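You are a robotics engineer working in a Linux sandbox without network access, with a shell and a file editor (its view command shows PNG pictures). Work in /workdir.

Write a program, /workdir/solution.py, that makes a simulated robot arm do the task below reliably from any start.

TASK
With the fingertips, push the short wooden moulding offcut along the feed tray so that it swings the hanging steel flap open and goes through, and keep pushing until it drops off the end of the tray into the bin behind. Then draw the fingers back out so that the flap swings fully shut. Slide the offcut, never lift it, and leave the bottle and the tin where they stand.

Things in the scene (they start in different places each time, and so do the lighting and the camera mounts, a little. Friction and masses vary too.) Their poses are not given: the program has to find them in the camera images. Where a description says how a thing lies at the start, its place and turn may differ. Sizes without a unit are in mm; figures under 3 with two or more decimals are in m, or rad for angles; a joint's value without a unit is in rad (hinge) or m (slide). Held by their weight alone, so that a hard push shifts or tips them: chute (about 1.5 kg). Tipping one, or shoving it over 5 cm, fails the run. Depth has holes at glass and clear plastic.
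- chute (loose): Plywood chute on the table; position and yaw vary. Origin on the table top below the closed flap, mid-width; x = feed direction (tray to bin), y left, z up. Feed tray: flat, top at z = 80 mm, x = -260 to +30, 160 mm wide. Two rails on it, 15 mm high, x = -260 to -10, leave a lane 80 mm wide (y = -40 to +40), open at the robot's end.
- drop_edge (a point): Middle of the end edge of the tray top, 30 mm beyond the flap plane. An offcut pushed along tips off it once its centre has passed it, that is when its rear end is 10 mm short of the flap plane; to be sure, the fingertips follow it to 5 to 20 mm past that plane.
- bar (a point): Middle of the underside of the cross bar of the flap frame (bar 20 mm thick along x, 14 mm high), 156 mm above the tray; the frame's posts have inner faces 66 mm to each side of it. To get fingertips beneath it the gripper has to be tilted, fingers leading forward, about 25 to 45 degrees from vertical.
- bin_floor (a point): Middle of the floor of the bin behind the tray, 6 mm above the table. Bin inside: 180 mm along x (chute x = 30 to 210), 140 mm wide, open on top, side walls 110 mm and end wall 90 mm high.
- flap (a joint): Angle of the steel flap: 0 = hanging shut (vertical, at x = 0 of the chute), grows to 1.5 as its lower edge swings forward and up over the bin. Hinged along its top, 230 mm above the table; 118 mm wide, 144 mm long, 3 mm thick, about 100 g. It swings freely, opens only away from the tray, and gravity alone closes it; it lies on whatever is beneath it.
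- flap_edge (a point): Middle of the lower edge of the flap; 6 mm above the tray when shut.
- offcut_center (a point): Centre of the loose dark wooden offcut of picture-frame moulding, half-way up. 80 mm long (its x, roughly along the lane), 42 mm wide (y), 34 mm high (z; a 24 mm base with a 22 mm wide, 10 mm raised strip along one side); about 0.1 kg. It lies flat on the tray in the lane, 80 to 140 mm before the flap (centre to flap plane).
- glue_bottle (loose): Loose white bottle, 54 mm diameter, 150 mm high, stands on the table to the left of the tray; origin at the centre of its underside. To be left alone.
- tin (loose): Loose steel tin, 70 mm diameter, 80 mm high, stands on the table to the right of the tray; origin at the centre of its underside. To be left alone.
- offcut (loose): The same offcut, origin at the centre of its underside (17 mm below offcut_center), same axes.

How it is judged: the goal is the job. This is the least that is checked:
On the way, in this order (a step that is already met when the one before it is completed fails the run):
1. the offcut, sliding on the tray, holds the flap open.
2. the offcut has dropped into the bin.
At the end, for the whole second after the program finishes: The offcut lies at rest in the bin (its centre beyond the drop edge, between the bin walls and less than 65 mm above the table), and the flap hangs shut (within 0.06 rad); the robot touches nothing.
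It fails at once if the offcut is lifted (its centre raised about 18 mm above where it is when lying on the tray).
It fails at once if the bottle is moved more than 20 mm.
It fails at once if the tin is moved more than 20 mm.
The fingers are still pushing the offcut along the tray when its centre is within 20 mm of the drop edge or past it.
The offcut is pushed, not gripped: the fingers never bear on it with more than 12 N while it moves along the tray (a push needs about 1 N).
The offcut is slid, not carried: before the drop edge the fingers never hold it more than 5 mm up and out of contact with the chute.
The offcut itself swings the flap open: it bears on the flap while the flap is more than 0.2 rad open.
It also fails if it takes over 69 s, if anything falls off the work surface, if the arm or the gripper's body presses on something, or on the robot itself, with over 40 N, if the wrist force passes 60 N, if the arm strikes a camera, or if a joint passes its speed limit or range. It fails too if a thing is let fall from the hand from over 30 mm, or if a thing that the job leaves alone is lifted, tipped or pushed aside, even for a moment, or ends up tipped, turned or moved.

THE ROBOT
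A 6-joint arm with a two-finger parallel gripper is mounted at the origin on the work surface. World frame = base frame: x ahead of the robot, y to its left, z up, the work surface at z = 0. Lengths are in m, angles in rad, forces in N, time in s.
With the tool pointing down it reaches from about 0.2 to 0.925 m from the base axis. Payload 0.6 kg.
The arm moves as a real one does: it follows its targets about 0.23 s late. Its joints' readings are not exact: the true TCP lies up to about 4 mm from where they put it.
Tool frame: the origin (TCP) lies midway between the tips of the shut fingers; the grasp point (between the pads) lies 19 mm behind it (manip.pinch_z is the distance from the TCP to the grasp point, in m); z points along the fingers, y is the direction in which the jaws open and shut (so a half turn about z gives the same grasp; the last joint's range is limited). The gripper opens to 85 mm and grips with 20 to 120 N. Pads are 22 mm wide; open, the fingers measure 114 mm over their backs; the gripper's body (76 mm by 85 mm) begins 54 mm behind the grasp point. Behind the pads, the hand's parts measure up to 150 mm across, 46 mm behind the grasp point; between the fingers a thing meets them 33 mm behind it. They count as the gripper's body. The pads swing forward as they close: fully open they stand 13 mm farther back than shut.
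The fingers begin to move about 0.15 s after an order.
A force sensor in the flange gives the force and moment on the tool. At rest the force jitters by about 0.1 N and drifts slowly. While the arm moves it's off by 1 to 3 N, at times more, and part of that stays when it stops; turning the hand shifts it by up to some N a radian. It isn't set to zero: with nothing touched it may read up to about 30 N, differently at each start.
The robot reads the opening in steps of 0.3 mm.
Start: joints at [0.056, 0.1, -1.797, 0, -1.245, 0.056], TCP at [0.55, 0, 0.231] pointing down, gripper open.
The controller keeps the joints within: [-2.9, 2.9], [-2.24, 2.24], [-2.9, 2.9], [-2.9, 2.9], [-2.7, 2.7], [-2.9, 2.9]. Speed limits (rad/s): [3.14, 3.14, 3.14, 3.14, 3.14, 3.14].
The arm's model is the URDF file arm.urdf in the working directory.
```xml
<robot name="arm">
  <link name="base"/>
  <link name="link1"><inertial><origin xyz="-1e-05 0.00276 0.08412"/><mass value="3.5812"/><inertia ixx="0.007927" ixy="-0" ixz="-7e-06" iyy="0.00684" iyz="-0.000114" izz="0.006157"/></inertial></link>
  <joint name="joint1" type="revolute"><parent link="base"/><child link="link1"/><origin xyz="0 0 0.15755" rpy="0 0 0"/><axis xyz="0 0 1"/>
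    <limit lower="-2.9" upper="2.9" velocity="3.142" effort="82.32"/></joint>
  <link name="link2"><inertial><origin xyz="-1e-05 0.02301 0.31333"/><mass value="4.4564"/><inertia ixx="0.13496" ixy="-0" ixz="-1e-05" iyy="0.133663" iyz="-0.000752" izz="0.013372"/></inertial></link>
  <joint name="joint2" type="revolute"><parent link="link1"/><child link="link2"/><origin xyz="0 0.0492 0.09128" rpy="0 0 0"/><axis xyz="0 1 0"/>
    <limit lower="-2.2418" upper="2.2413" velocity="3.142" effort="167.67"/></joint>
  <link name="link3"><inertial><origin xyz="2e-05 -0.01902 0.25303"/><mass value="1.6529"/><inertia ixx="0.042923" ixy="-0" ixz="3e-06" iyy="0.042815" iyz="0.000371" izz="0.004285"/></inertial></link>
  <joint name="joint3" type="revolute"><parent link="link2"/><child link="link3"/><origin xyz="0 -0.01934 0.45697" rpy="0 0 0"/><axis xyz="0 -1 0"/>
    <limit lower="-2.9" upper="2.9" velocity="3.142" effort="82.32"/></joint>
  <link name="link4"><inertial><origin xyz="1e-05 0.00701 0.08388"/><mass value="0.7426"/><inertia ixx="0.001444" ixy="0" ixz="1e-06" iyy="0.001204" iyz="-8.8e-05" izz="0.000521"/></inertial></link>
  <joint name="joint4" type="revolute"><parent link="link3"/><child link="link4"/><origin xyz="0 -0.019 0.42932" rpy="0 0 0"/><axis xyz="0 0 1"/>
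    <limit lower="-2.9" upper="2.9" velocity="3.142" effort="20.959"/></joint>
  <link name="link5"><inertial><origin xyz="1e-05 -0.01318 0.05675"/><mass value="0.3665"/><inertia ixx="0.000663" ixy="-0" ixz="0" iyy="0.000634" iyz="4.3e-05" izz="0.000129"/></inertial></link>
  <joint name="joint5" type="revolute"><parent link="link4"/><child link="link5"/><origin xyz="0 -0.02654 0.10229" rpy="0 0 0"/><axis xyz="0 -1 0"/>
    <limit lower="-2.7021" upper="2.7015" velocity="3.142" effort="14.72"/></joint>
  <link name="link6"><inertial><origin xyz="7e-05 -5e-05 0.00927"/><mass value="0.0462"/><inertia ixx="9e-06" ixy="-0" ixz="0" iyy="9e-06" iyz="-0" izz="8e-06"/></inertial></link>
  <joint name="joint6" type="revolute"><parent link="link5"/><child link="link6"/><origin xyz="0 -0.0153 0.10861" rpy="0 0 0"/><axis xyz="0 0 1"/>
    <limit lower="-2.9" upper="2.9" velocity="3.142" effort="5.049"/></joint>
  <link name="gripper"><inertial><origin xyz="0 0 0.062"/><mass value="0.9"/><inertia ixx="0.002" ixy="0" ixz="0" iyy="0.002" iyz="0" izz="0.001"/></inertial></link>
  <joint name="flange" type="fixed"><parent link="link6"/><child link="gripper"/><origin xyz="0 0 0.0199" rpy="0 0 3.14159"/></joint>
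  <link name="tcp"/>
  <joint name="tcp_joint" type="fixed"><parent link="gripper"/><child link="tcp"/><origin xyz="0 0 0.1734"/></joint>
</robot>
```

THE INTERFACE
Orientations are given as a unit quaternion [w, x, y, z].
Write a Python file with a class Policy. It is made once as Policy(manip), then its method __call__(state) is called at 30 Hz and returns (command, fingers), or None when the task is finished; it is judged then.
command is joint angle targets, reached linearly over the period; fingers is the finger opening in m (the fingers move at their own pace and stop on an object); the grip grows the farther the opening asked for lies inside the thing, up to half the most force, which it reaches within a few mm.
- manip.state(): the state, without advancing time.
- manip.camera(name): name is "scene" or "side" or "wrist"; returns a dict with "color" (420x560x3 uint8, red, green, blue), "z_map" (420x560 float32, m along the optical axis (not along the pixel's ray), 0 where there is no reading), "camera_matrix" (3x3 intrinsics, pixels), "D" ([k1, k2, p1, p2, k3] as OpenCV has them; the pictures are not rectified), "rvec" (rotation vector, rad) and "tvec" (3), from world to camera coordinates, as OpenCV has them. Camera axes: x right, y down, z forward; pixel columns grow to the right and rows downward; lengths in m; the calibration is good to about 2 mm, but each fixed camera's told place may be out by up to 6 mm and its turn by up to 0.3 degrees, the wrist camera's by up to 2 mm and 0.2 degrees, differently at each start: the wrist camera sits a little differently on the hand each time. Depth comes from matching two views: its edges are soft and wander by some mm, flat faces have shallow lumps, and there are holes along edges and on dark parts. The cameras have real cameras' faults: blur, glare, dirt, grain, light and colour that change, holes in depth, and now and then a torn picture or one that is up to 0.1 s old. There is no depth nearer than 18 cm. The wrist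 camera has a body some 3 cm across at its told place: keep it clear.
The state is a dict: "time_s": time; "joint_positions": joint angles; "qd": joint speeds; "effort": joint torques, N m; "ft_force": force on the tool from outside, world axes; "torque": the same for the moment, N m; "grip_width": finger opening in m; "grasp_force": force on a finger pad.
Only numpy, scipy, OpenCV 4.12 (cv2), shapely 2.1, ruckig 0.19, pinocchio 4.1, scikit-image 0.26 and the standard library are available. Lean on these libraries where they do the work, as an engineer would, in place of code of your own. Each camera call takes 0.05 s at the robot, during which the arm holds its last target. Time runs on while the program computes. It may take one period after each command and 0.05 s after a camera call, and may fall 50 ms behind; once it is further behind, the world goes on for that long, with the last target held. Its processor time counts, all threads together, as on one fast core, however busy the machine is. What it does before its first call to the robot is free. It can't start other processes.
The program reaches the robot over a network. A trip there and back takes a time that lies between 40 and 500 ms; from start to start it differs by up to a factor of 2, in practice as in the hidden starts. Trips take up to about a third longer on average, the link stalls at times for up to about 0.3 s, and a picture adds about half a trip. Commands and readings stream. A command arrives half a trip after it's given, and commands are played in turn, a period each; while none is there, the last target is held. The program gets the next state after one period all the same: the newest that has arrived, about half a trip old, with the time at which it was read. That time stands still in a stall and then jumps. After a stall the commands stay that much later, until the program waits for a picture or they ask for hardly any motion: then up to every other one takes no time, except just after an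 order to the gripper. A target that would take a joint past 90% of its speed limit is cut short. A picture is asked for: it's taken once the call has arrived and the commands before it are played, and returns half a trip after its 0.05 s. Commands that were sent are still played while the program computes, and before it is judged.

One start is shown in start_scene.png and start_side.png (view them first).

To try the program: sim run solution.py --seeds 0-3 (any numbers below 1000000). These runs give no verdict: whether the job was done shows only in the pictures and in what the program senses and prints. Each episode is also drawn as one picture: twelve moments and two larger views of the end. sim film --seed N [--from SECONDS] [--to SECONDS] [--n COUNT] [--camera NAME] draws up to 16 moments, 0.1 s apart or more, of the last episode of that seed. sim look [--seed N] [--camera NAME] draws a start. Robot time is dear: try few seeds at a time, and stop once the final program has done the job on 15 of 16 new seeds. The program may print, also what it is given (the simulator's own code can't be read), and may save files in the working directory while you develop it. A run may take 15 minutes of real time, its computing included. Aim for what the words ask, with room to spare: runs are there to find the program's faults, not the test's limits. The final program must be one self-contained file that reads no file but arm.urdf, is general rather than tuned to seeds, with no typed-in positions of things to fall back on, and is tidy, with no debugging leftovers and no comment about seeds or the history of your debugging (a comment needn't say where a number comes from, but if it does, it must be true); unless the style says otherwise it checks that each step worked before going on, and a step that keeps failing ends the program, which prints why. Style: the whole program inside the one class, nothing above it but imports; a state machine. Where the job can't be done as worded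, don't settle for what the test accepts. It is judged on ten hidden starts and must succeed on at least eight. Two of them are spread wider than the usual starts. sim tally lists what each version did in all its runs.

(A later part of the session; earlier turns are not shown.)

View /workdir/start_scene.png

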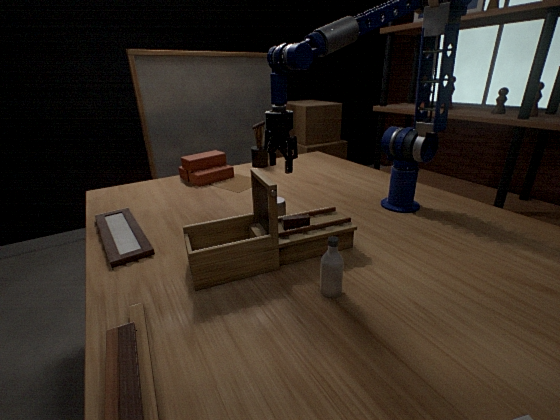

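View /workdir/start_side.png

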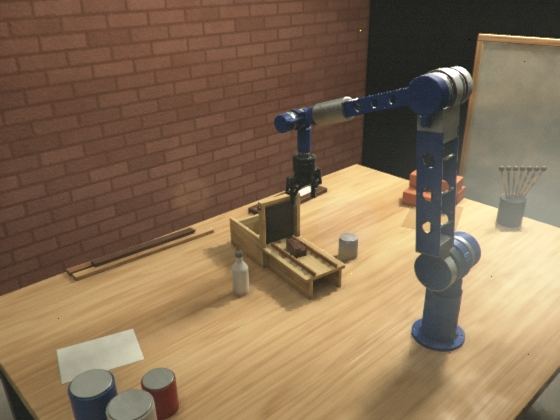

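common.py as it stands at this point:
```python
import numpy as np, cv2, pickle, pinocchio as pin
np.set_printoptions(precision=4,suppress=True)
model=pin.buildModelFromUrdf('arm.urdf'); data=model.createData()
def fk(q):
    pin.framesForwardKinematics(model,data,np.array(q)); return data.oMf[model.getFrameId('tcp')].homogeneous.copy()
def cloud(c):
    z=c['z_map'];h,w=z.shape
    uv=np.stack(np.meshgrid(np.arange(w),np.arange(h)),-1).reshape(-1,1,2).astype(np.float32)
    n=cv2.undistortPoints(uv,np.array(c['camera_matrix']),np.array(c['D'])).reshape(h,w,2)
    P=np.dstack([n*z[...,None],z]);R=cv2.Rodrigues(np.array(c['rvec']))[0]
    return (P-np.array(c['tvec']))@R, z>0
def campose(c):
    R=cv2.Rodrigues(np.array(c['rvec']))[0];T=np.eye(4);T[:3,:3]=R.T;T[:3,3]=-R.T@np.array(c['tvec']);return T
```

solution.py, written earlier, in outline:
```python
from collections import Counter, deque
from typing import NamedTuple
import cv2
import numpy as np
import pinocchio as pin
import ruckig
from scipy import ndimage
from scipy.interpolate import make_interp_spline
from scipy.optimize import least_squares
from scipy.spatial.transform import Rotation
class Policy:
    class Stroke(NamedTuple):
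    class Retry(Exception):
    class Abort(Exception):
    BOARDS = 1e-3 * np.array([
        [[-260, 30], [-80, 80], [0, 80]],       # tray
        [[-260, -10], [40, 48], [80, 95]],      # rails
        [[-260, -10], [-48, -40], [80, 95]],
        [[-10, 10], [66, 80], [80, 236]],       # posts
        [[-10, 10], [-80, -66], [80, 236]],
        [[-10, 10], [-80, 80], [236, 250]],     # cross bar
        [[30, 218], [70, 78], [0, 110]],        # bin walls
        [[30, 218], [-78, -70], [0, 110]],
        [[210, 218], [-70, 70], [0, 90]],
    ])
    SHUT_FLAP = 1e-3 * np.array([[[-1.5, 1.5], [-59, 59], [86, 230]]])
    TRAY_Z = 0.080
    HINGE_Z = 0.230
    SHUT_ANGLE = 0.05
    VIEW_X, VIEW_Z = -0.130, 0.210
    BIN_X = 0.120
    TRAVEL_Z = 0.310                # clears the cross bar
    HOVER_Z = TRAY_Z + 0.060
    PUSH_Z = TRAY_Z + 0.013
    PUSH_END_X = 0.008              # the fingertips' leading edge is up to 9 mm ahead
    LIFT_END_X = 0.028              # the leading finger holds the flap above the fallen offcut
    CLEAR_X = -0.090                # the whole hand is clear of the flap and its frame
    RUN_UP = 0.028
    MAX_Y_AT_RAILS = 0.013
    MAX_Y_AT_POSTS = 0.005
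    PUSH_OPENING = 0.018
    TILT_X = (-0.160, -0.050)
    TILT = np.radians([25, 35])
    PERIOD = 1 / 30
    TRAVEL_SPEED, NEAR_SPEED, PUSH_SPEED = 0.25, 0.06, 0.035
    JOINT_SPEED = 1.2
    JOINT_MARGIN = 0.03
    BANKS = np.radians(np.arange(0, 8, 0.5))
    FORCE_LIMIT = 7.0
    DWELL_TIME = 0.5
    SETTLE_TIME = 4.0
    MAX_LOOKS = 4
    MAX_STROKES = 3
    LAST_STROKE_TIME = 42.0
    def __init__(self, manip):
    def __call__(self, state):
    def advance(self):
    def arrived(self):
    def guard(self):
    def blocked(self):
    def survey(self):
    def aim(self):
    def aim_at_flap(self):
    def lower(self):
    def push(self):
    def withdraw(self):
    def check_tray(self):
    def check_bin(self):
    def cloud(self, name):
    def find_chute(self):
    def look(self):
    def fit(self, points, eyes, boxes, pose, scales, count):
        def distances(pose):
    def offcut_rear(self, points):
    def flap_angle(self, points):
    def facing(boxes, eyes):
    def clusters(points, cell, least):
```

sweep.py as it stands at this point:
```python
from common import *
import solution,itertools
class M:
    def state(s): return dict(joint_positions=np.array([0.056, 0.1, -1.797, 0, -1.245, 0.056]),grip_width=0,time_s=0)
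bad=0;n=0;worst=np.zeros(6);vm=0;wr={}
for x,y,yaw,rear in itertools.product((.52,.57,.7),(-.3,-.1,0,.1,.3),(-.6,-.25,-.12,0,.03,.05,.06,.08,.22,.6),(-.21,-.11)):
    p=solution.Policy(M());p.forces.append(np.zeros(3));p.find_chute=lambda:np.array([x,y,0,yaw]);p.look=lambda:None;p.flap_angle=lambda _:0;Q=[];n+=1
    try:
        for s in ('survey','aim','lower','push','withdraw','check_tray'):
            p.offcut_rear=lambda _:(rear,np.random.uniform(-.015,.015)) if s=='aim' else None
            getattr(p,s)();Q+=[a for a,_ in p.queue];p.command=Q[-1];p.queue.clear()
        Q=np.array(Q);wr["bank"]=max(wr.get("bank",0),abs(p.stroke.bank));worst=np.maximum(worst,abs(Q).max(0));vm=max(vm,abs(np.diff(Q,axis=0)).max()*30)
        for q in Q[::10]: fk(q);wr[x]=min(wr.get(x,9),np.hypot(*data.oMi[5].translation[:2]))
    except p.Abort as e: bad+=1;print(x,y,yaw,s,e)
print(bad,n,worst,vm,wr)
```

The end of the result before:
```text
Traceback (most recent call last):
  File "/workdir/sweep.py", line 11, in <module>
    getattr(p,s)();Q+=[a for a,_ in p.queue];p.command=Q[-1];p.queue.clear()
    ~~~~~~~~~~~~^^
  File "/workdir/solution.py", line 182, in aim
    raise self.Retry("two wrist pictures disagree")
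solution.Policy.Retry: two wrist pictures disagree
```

```bash
cd /workdir; sed -i 's/np.random.uniform(-.015,.015)/.013*(n%3-1)/' sweep.py; python3 sweep.py && { sim run dbg.py --seeds 2; sim run dbg.py --seeds 5; }
```

```text
0.52 -0.3 -0.6 lower the fingers did not reach their opening
0.52 -0.3 -0.6 lower the fingers did not reach their opening
0.52 -0.3 -0.25 lower the fingers did not reach their opening
0.52 -0.3 -0.25 lower the fingers did not reach their opening
0.52 -0.3 -0.12 lower the fingers did not reach their opening
0.52 -0.3 -0.12 lower the fingers did not reach their opening
0.52 -0.3 0 lower the fingers did not reach their opening
0.52 -0.3 0 lower the fingers did not reach their opening
0.52 -0.3 0.03 lower the fingers did not reach their opening
0.52 -0.3 0.03 lower the fingers did not reach their opening
0.52 -0.3 0.05 lower the fingers did not reach their opening
0.52 -0.3 0.05 lower the fingers did not reach their opening
0.52 -0.3 0.06 lower the fingers did not reach their opening
0.52 -0.3 0.06 lower the fingers did not reach their opening
0.52 -0.3 0.08 lower the fingers did not reach their opening
0.52 -0.3 0.08 lower the fingers did not reach their opening
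0.52 -0.3 0.22 lower the fingers did not reach their opening
0.52 -0.3 0.22 lower the fingers did not reach their opening
0.52 -0.3 0.6 lower the fingers did not reach their opening
0.52 -0.3 0.6 lower the fingers did not reach their opening
0.52 -0.1 -0.6 lower the fingers did not reach their opening
0.52 -0.1 -0.6 lower the fingers did not reach their opening
0.52 -0.1 -0.25 lower the fingers did not reach their opening
0.52 -0.1 -0.25 lower the fingers did not reach their opening
0.52 -0.1 -0.12 aim no way of holding the hand keeps the joints in range
0.52 -0.1 -0.12 aim no way of holding the hand keeps the joints in range
0.52 -0.1 0 lower the fingers did not reach their opening
0.52 -0.1 0 lower the fingers did not reach their opening
0.52 -0.1 0.03 lower the fingers did not reach their opening
0.52 -0.1 0.03 lower the fingers did not reach their opening
0.52 -0.1 0.05 lower the fingers did not reach their opening
0.52 -0.1 0.05 lower the fingers did not reach their opening
0.52 -0.1 0.06 lower the fingers did not reach their opening
0.52 -0.1 0.06 lower the fingers did not reach their opening
0.52 -0.1 0.08 lower the fingers did not reach their opening
0.52 -0.1 0.08 lower the fingers did not reach their opening
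0.52 -0.1 0.22 lower the fingers did not reach their opening
0.52 -0.1 0.22 lower the fingers did not reach their opening
0.52 -0.1 0.6 lower the fingers did not reach their opening
0.52 -0.1 0.6 lower the fingers did not reach their opening
0.52 0 -0.6 lower the fingers did not reach their opening
0.52 0 -0.6 lower the fingers did not reach their opening
0.52 0 -0.25 lower the fingers did not reach their opening
0.52 0 -0.25 lower the fingers did not reach their opening
0.52 0 -0.12 lower the fingers did not reach their opening
0.52 0 -0.12 lower the fingers did not reach their opening
0.52 0 0 lower the fingers did not reach their opening
0.52 0 0 lower the fingers did not reach their opening
0.52 0 0.03 lower the fingers did not reach their opening
0.52 0 0.03 lower the fingers did not reach their opening
0.52 0 0.05 aim no way of holding the hand keeps the joints in range
0.52 0 0.05 aim no way of holding the hand keeps the joints in range
0.52 0 0.06 aim no way of holding the hand keeps the joints in range
0.52 0 0.06 aim no way of holding the hand keeps the joints in range
0.52 0 0.08 aim no way of holding the hand keeps the joints in range
0.52 0 0.08 aim no way of holding the hand keeps the joints in range
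0.52 0 0.22 lower the fingers did not reach their opening
0.52 0 0.22 lower the fingers did not reach their opening
0.52 0 0.6 lower the fingers did not reach their opening
0.52 0 0.6 lower the fingers did not reach their opening
0.52 0.1 -0.6 lower the fingers did not reach their opening
0.52 0.1 -0.6 lower the fingers did not reach their opening
0.52 0.1 -0.25 lower the fingers did not reach their opening
0.52 0.1 -0.25 lower the fingers did not reach their opening
0.52 0.1 -0.12 lower the fingers did not reach their opening
0.52 0.1 -0.12 lower the fingers did not reach their opening
0.52 0.1 0 lower the fingers did not reach their opening
0.52 0.1 0 lower the fingers did not reach their opening
0.52 0.1 0.03 lower the fingers did not reach their opening
0.52 0.1 0.03 lower the fingers did not reach their opening
0.52 0.1 0.05 lower the fingers did not reach their opening
0.52 0.1 0.05 lower the fingers did not reach their opening
0.52 0.1 0.06 lower the fingers did not reach their opening
0.52 0.1 0.06 lower the fingers did not reach their opening
0.52 0.1 0.08 lower the fingers did not reach their opening
0.52 0.1 0.08 lower the fingers did not reach their opening
0.52 0.1 0.22 lower the fingers did not reach their opening
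0.52 0.1 0.22 aim no way of holding the hand keeps the joints in range
0.52 0.1 0.6 lower the fingers did not reach their opening
0.52 0.1 0.6 lower the fingers did not reach their opening
0.52 0.3 -0.6 lower the fingers did not reach their opening
0.52 0.3 -0.6 lower the fingers did not reach their opening
0.52 0.3 -0.25 lower the fingers did not reach their opening
0.52 0.3 -0.25 lower the fingers did not reach their opening
0.52 0.3 -0.12 lower the fingers did not reach their opening
0.52 0.3 -0.12 lower the fingers did not reach their opening
0.52 0.3 0 lower the fingers did not reach their opening
0.52 0.3 0 lower the fingers did not reach their opening
0.52 0.3 0.03 lower the fingers did not reach their opening
0.52 0.3 0.03 lower the fingers did not reach their opening
0.52 0.3 0.05 lower the fingers did not reach their opening
0.52 0.3 0.05 lower the fingers did not reach their opening
0.52 0.3 0.06 lower the fingers did not reach their opening
0.52 0.3 0.06 lower the fingers did not reach their opening
0.52 0.3 0.08 lower the fingers did not reach their opening
0.52 0.3 0.08 lower the fingers did not reach their opening
0.52 0.3 0.22 lower the fingers did not reach their opening
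0.52 0.3 0.22 lower the fingers did not reach their opening
0.52 0.3 0.6 lower the fingers did not reach their opening
0.52 0.3 0.6 aim no way of holding the hand keeps the joints in range
0.57 -0.3 -0.6 lower the fingers did not reach their opening
0.57 -0.3 -0.6 lower the fingers did not reach their opening
0.57 -0.3 -0.25 lower the fingers did not reach their opening
0.57 -0.3 -0.25 lower the fingers did not reach their opening
0.57 -0.3 -0.12 lower the fingers did not reach their opening
0.57 -0.3 -0.12 lower the fingers did not reach their opening
0.57 -0.3 0 lower the fingers did not reach their opening
0.57 -0.3 0 lower the fingers did not reach their opening
0.57 -0.3 0.03 lower the fingers did not reach their opening
0.57 -0.3 0.03 lower the fingers did not reach their opening
0.57 -0.3 0.05 lower the fingers did not reach their opening
0.57 -0.3 0.05 lower the fingers did not reach their opening
0.57 -0.3 0.06 lower the fingers did not reach their opening
0.57 -0.3 0.06 lower the fingers did not reach their opening
0.57 -0.3 0.08 lower the fingers did not reach their opening
0.57 -0.3 0.08 lower the fingers did not reach their opening
0.57 -0.3 0.22 lower the fingers did not reach their opening
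0.57 -0.3 0.22 lower the fingers did not reach their opening
0.57 -0.3 0.6 lower the fingers did not reach their opening
0.57 -0.3 0.6 lower the fingers did not reach their opening
0.57 -0.1 -0.6 lower the fingers did not reach their opening
0.57 -0.1 -0.6 lower the fingers did not reach their opening
0.57 -0.1 -0.25 lower the fingers did not reach their opening
0.57 -0.1 -0.25 lower the fingers did not reach their opening
0.57 -0.1 -0.12 aim no way of holding the hand keeps the joints in range
0.57 -0.1 -0.12 aim no way of holding the hand keeps the joints in range
0.57 -0.1 0 lower the fingers did not reach their opening
0.57 -0.1 0 lower the fingers did not reach their opening
0.57 -0.1 0.03 lower the fingers did not reach their opening
0.57 -0.1 0.03 lower the fingers did not reach their opening
0.57 -0.1 0.05 lower the fingers did not reach their opening
0.57 -0.1 0.05 lower the fingers did not reach their opening
0.57 -0.1 0.06 lower the fingers did not reach their opening
0.57 -0.1 0.06 lower the fingers did not reach their opening
0.57 -0.1 0.08 lower the fingers did not reach their opening
0.57 -0.1 0.08 lower the fingers did not reach their opening
0.57 -0.1 0.22 lower the fingers did not reach their opening
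0.57 -0.1 0.22 lower the fingers did not reach their opening
0.57 -0.1 0.6 lower the fingers did not reach their opening
0.57 -0.1 0.6 lower the fingers did not reach their opening
0.57 0 -0.6 lower the fingers did not reach their opening
0.57 0 -0.6 lower the fingers did not reach their opening
0.57 0 -0.25 lower the fingers did not reach their opening
0.57 0 -0.25 lower the fingers did not reach their opening
0.57 0 -0.12 lower the fingers did not reach their opening
0.57 0 -0.12 lower the fingers did not reach their opening
0.57 0 0 lower the fingers did not reach their opening
0.57 0 0 lower the fingers did not reach their opening
0.57 0 0.03 lower the fingers did not reach their opening
0.57 0 0.03 aim no way of holding the hand keeps the joints in range
0.57 0 0.05 aim no way of holding the hand keeps the joints in range
0.57 0 0.05 aim no way of holding the hand keeps the joints in range
0.57 0 0.06 aim no way of holding the hand keeps the joints in range
0.57 0 0.06 aim no way of holding the hand keeps the joints in range
0.57 0 0.08 aim no way of holding the hand keeps the joints in range
0.57 0 0.08 lower the fingers did not reach their opening
0.57 0 0.22 lower the fingers did not reach their opening
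0.57 0 0.22 lower the fingers did not reach their opening
0.57 0 0.6 lower the fingers did not reach their opening
0.57 0 0.6 lower the fingers did not reach their opening
0.57 0.1 -0.6 lower the fingers did not reach their opening
0.57 0.1 -0.6 lower the fingers did not reach their opening
0.57 0.1 -0.25 lower the fingers did not reach their opening
0.57 0.1 -0.25 lower the fingers did not reach their opening
0.57 0.1 -0.12 lower the fingers did not reach their opening
0.57 0.1 -0.12 lower the fingers did not reach their opening
0.57 0.1 0 lower the fingers did not reach their opening
0.57 0.1 0 lower the fingers did not reach their opening
0.57 0.1 0.03 lower the fingers did not reach their opening
0.57 0.1 0.03 lower the fingers did not reach their opening
0.57 0.1 0.05 lower the fingers did not reach their opening
0.57 0.1 0.05 lower the fingers did not reach their opening
0.57 0.1 0.06 lower the fingers did not reach their opening
0.57 0.1 0.06 lower the fingers did not reach their opening
0.57 0.1 0.08 lower the fingers did not reach their opening
0.57 0.1 0.08 lower the fingers did not reach their opening
0.57 0.1 0.22 aim no way of holding the hand keeps the joints in range
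0.57 0.1 0.22 aim no way of holding the hand keeps the joints in range
0.57 0.1 0.6 lower the fingers did not reach their opening
0.57 0.1 0.6 lower the fingers did not reach their opening
0.57 0.3 -0.6 lower the fingers did not reach their opening
0.57 0.3 -0.6 lower the fingers did not reach their opening
0.57 0.3 -0.25 lower the fingers did not reach their opening
0.57 0.3 -0.25 lower the fingers did not reach their opening
0.57 0.3 -0.12 lower the fingers did not reach their opening
0.57 0.3 -0.12 lower the fingers did not reach their opening
0.57 0.3 0 lower the fingers did not reach their opening
0.57 0.3 0 lower the fingers did not reach their opening
0.57 0.3 0.03 lower the fingers did not reach their opening
0.57 0.3 0.03 lower the fingers did not reach their opening
0.57 0.3 0.05 lower the fingers did not reach their opening
0.57 0.3 0.05 lower the fingers did not reach their opening
0.57 0.3 0.06 lower the fingers did not reach their opening
0.57 0.3 0.06 lower the fingers did not reach their opening
0.57 0.3 0.08 lower the fingers did not reach their opening
0.57 0.3 0.08 lower the fingers did not reach their opening
0.57 0.3 0.22 lower the fingers did not reach their opening
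0.57 0.3 0.22 lower the fingers did not reach their opening
0.57 0.3 0.6 lower the fingers did not reach their opening
0.57 0.3 0.6 lower the fingers did not reach their opening
0.7 -0.3 -0.6 lower the fingers did not reach their opening
0.7 -0.3 -0.6 lower the fingers did not reach their opening
0.7 -0.3 -0.25 lower the fingers did not reach their opening
0.7 -0.3 -0.25 lower the fingers did not reach their opening
0.7 -0.3 -0.12 lower the fingers did not reach their opening
0.7 -0.3 -0.12 lower the fingers did not reach their opening
0.7 -0.3 0 lower the fingers did not reach their opening
0.7 -0.3 0 lower the fingers did not reach their opening
0.7 -0.3 0.03 lower the fingers did not reach their opening
0.7 -0.3 0.03 lower the fingers did not reach their opening
0.7 -0.3 0.05 lower the fingers did not reach their opening
0.7 -0.3 0.05 lower the fingers did not reach their opening
0.7 -0.3 0.06 lower the fingers did not reach their opening
0.7 -0.3 0.06 lower the fingers did not reach their opening
0.7 -0.3 0.08 lower the fingers did not reach their opening
0.7 -0.3 0.08 lower the fingers did not reach their opening
0.7 -0.3 0.22 lower the fingers did not reach their opening
0.7 -0.3 0.22 lower the fingers did not reach their opening
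0.7 -0.3 0.6 lower the fingers did not reach their opening
0.7 -0.3 0.6 lower the fingers did not reach their opening
0.7 -0.1 -0.6 lower the fingers did not reach their opening
0.7 -0.1 -0.6 lower the fingers did not reach their opening
0.7 -0.1 -0.25 lower the fingers did not reach their opening
0.7 -0.1 -0.25 lower the fingers did not reach their opening
0.7 -0.1 -0.12 aim no way of holding the hand keeps the joints in range
0.7 -0.1 -0.12 aim no way of holding the hand keeps the joints in range
0.7 -0.1 0 lower the fingers did not reach their opening
0.7 -0.1 0 lower the fingers did not reach their opening
0.7 -0.1 0.03 lower the fingers did not reach their opening
0.7 -0.1 0.03 lower the fingers did not reach their opening
0.7 -0.1 0.05 lower the fingers did not reach their opening
0.7 -0.1 0.05 lower the fingers did not reach their opening
0.7 -0.1 0.06 lower the fingers did not reach their opening
0.7 -0.1 0.06 lower the fingers did not reach their opening
0.7 -0.1 0.08 lower the fingers did not reach their opening
0.7 -0.1 0.08 lower the fingers did not reach their opening
0.7 -0.1 0.22 lower the fingers did not reach their opening
0.7 -0.1 0.22 lower the fingers did not reach their opening
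0.7 -0.1 0.6 lower the fingers did not reach their opening
0.7 -0.1 0.6 lower the fingers did not reach their opening
0.7 0 -0.6 lower the fingers did not reach their opening
0.7 0 -0.6 lower the fingers did not reach their opening
0.7 0 -0.25 lower the fingers did not reach their opening
0.7 0 -0.25 lower the fingers did not reach their opening
0.7 0 -0.12 lower the fingers did not reach their opening
0.7 0 -0.12 lower the fingers did not reach their opening
0.7 0 0 lower the fingers did not reach their opening
0.7 0 0 lower the fingers did not reach their opening
0.7 0 0.03 aim no way of holding the hand keeps the joints in range
0.7 0 0.03 aim no way of holding the hand keeps the joints in range
0.7 0 0.05 aim no way of holding the hand keeps the joints in range
0.7 0 0.05 aim no way of holding the hand keeps the joints in range
0.7 0 0.06 aim no way of holding the hand keeps the joints in range
0.7 0 0.06 aim no way of holding the hand keeps the joints in range
0.7 0 0.08 lower the fingers did not reach their opening
0.7 0 0.08 aim no way of holding the hand keeps the joints in range
0.7 0 0.22 lower the fingers did not reach their opening
0.7 0 0.22 lower the fingers did not reach their opening
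0.7 0 0.6 lower the fingers did not reach their opening
0.7 0 0.6 lower the fingers did not reach their opening
0.7 0.1 -0.6 lower the fingers did not reach their opening
0.7 0.1 -0.6 lower the fingers did not reach their opening
0.7 0.1 -0.25 lower the fingers did not reach their opening
0.7 0.1 -0.25 lower the fingers did not reach their opening
0.7 0.1 -0.12 lower the fingers did not reach their opening
0.7 0.1 -0.12 lower the fingers did not reach their opening
0.7 0.1 0 lower the fingers did not reach their opening
0.7 0.1 0 lower the fingers did not reach their opening
0.7 0.1 0.03 lower the fingers did not reach their opening
0.7 0.1 0.03 lower the fingers did not reach their opening
0.7 0.1 0.05 lower the fingers did not reach their opening
0.7 0.1 0.05 lower the fingers did not reach their opening
0.7 0.1 0.06 lower the fingers did not reach their opening
0.7 0.1 0.06 lower the fingers did not reach their opening
0.7 0.1 0.08 lower the fingers did not reach their opening
0.7 0.1 0.08 lower the fingers did not reach their opening
0.7 0.1 0.22 aim no way of holding the hand keeps the joints in range
0.7 0.1 0.22 aim no way of holding the hand keeps the joints in range
0.7 0.1 0.6 lower the fingers did not reach their opening
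0.7 0.1 0.6 lower the fingers did not reach their opening
0.7 0.3 -0.6 lower the fingers did not reach their opening
0.7 0.3 -0.6 lower the fingers did not reach their opening
0.7 0.3 -0.25 lower the fingers did not reach their opening
0.7 0.3 -0.25 lower the fingers did not reach their opening
0.7 0.3 -0.12 lower the fingers did not reach their opening
0.7 0.3 -0.12 lower the fingers did not reach their opening
0.7 0.3 0 lower the fingers did not reach their opening
0.7 0.3 0 lower the fingers did not reach their opening
0.7 0.3 0.03 lower the fingers did not reach their opening
0.7 0.3 0.03 lower the fingers did not reach their opening
0.7 0.3 0.05 lower the fingers did not reach their opening
0.7 0.3 0.05 lower the fingers did not reach their opening
0.7 0.3 0.06 lower the fingers did not reach their opening
0.7 0.3 0.06 lower the fingers did not reach their opening
0.7 0.3 0.08 lower the fingers did not reach their opening
0.7 0.3 0.08 lower the fingers did not reach their opening
0.7 0.3 0.22 lower the fingers did not reach their opening
0.7 0.3 0.22 lower the fingers did not reach their opening
0.7 0.3 0.6 lower the fingers did not reach their opening
0.7 0.3 0.6 lower the fingers did not reach their opening
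300 300 [0. 0. 0. 0. 0. 0.] 0 {}
seed 2: ran (43.04 s, 1.13 s of it while the program computed)
  peaks (forces smoothed over 0.04 s; joint_speed as a share of its limit): {'wrist_N': 1.74, 'joint_speed': 0.36}
  printed:
    17.6 F 1.8 [ 0.609 -0.15  -0.    -0.286] [-0.173  0.009  0.008  0.005 -3.142  0.018 -0.017] 0.017898
    The flap stands 0.36 rad open.
    32.2 F 2.2 [ 0.609 -0.15  -0.001 -0.286] [-0.09   0.     0.028  0.    -1.571  0.     0.   ] -0.0
    Done: the offcut lies in the bin and the flap hangs shut.
seed 2 drawn, picture: /workdir/pics/film_20_2.png
1 run
seed 5: ran (42.4 s, 1.33 s of it while the program computed)
  peaks (forces smoothed over 0.04 s; joint_speed as a share of its limit): {'wrist_N': 1.43, 'joint_speed': 0.36}
  printed:
    17.9 F 2.5 [ 0.612  0.211 -0.001 -0.149] [-0.206  0.004  0.008  0.004 -3.142  0.018 -0.   ] 0.017898
    The flap stands 0.36 rad open.
    31.9 F 2.1 [ 0.612  0.211 -0.002 -0.15 ] [-0.09   0.     0.028  0.    -1.571  0.     0.   ] -0.0
    Done: the offcut lies in the bin and the flap hangs shut.
seed 5 drawn, picture: /workdir/pics/film_21_5.png
1 run
```

```bash
cd /workdir; sim film --seed 5 --from 10.4 --to 16.4 --n 8 --camera wrist | tee o; cp $(awk '{print $2}' o) a.png;  sim film --seed 5 --from 16.4 --to 17.5 --n 12 --camera wrist | tee o; cp $(awk '{print $2}' o) b.png
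cat > k2.py <<'E'
from common import *
import solution
class M:
    def state(s): return dict(joint_positions=np.array([0.056, 0.1, -1.797, 0, -1.245, 0.056]),grip_width=0,time_s=0)
p=solution.Policy(M());p.find_chute=lambda:np.array([.58,0,0,.05]);p.survey();p.command=p.queue[-1][0];print(p.side,p.command)
for b in (0,3,6,9,12):
    s=p.Stroke((-.22,0),(.008,0),p.side*np.pi,0,p.side*np.radians(b))
    print(b,np.array([p.inverse(p.in_lane(s,x,z),p.command)[5] for x,z in((-.22,.14),(-.22,.093),(-.16,.093),(-.09,.093),(.008,.093),(-.09,.21),(-.22,.21))]))
E
python3 k2.py
```

View /workdir/a.png

View /workdir/b.png

```text
picture: /workdir/pics/part_5_5.png
picture: /workdir/pics/part_6_5.png
-1.0 [ 0.0562 -0.3958 -2.3261 -0.0037 -0.775  -1.5625]
0 [-3.1297 -3.1281 -3.13   -3.1265 -3.1243 -3.1321 -3.1309]
3 [-3.0127 -2.9813 -2.9803 -2.9088 -2.8233 -3.0317 -3.0397]
6 [-2.8997 -2.8408 -2.8358 -2.7028 -2.541  -2.9334 -2.9508]
9 [-2.7927 -2.7102 -2.7011 -2.5228 -2.3194 -2.8391 -2.8658]
12 [-2.6932 -2.5912 -2.5789 -2.374  -2.1629 -2.7504 -2.7857]
```

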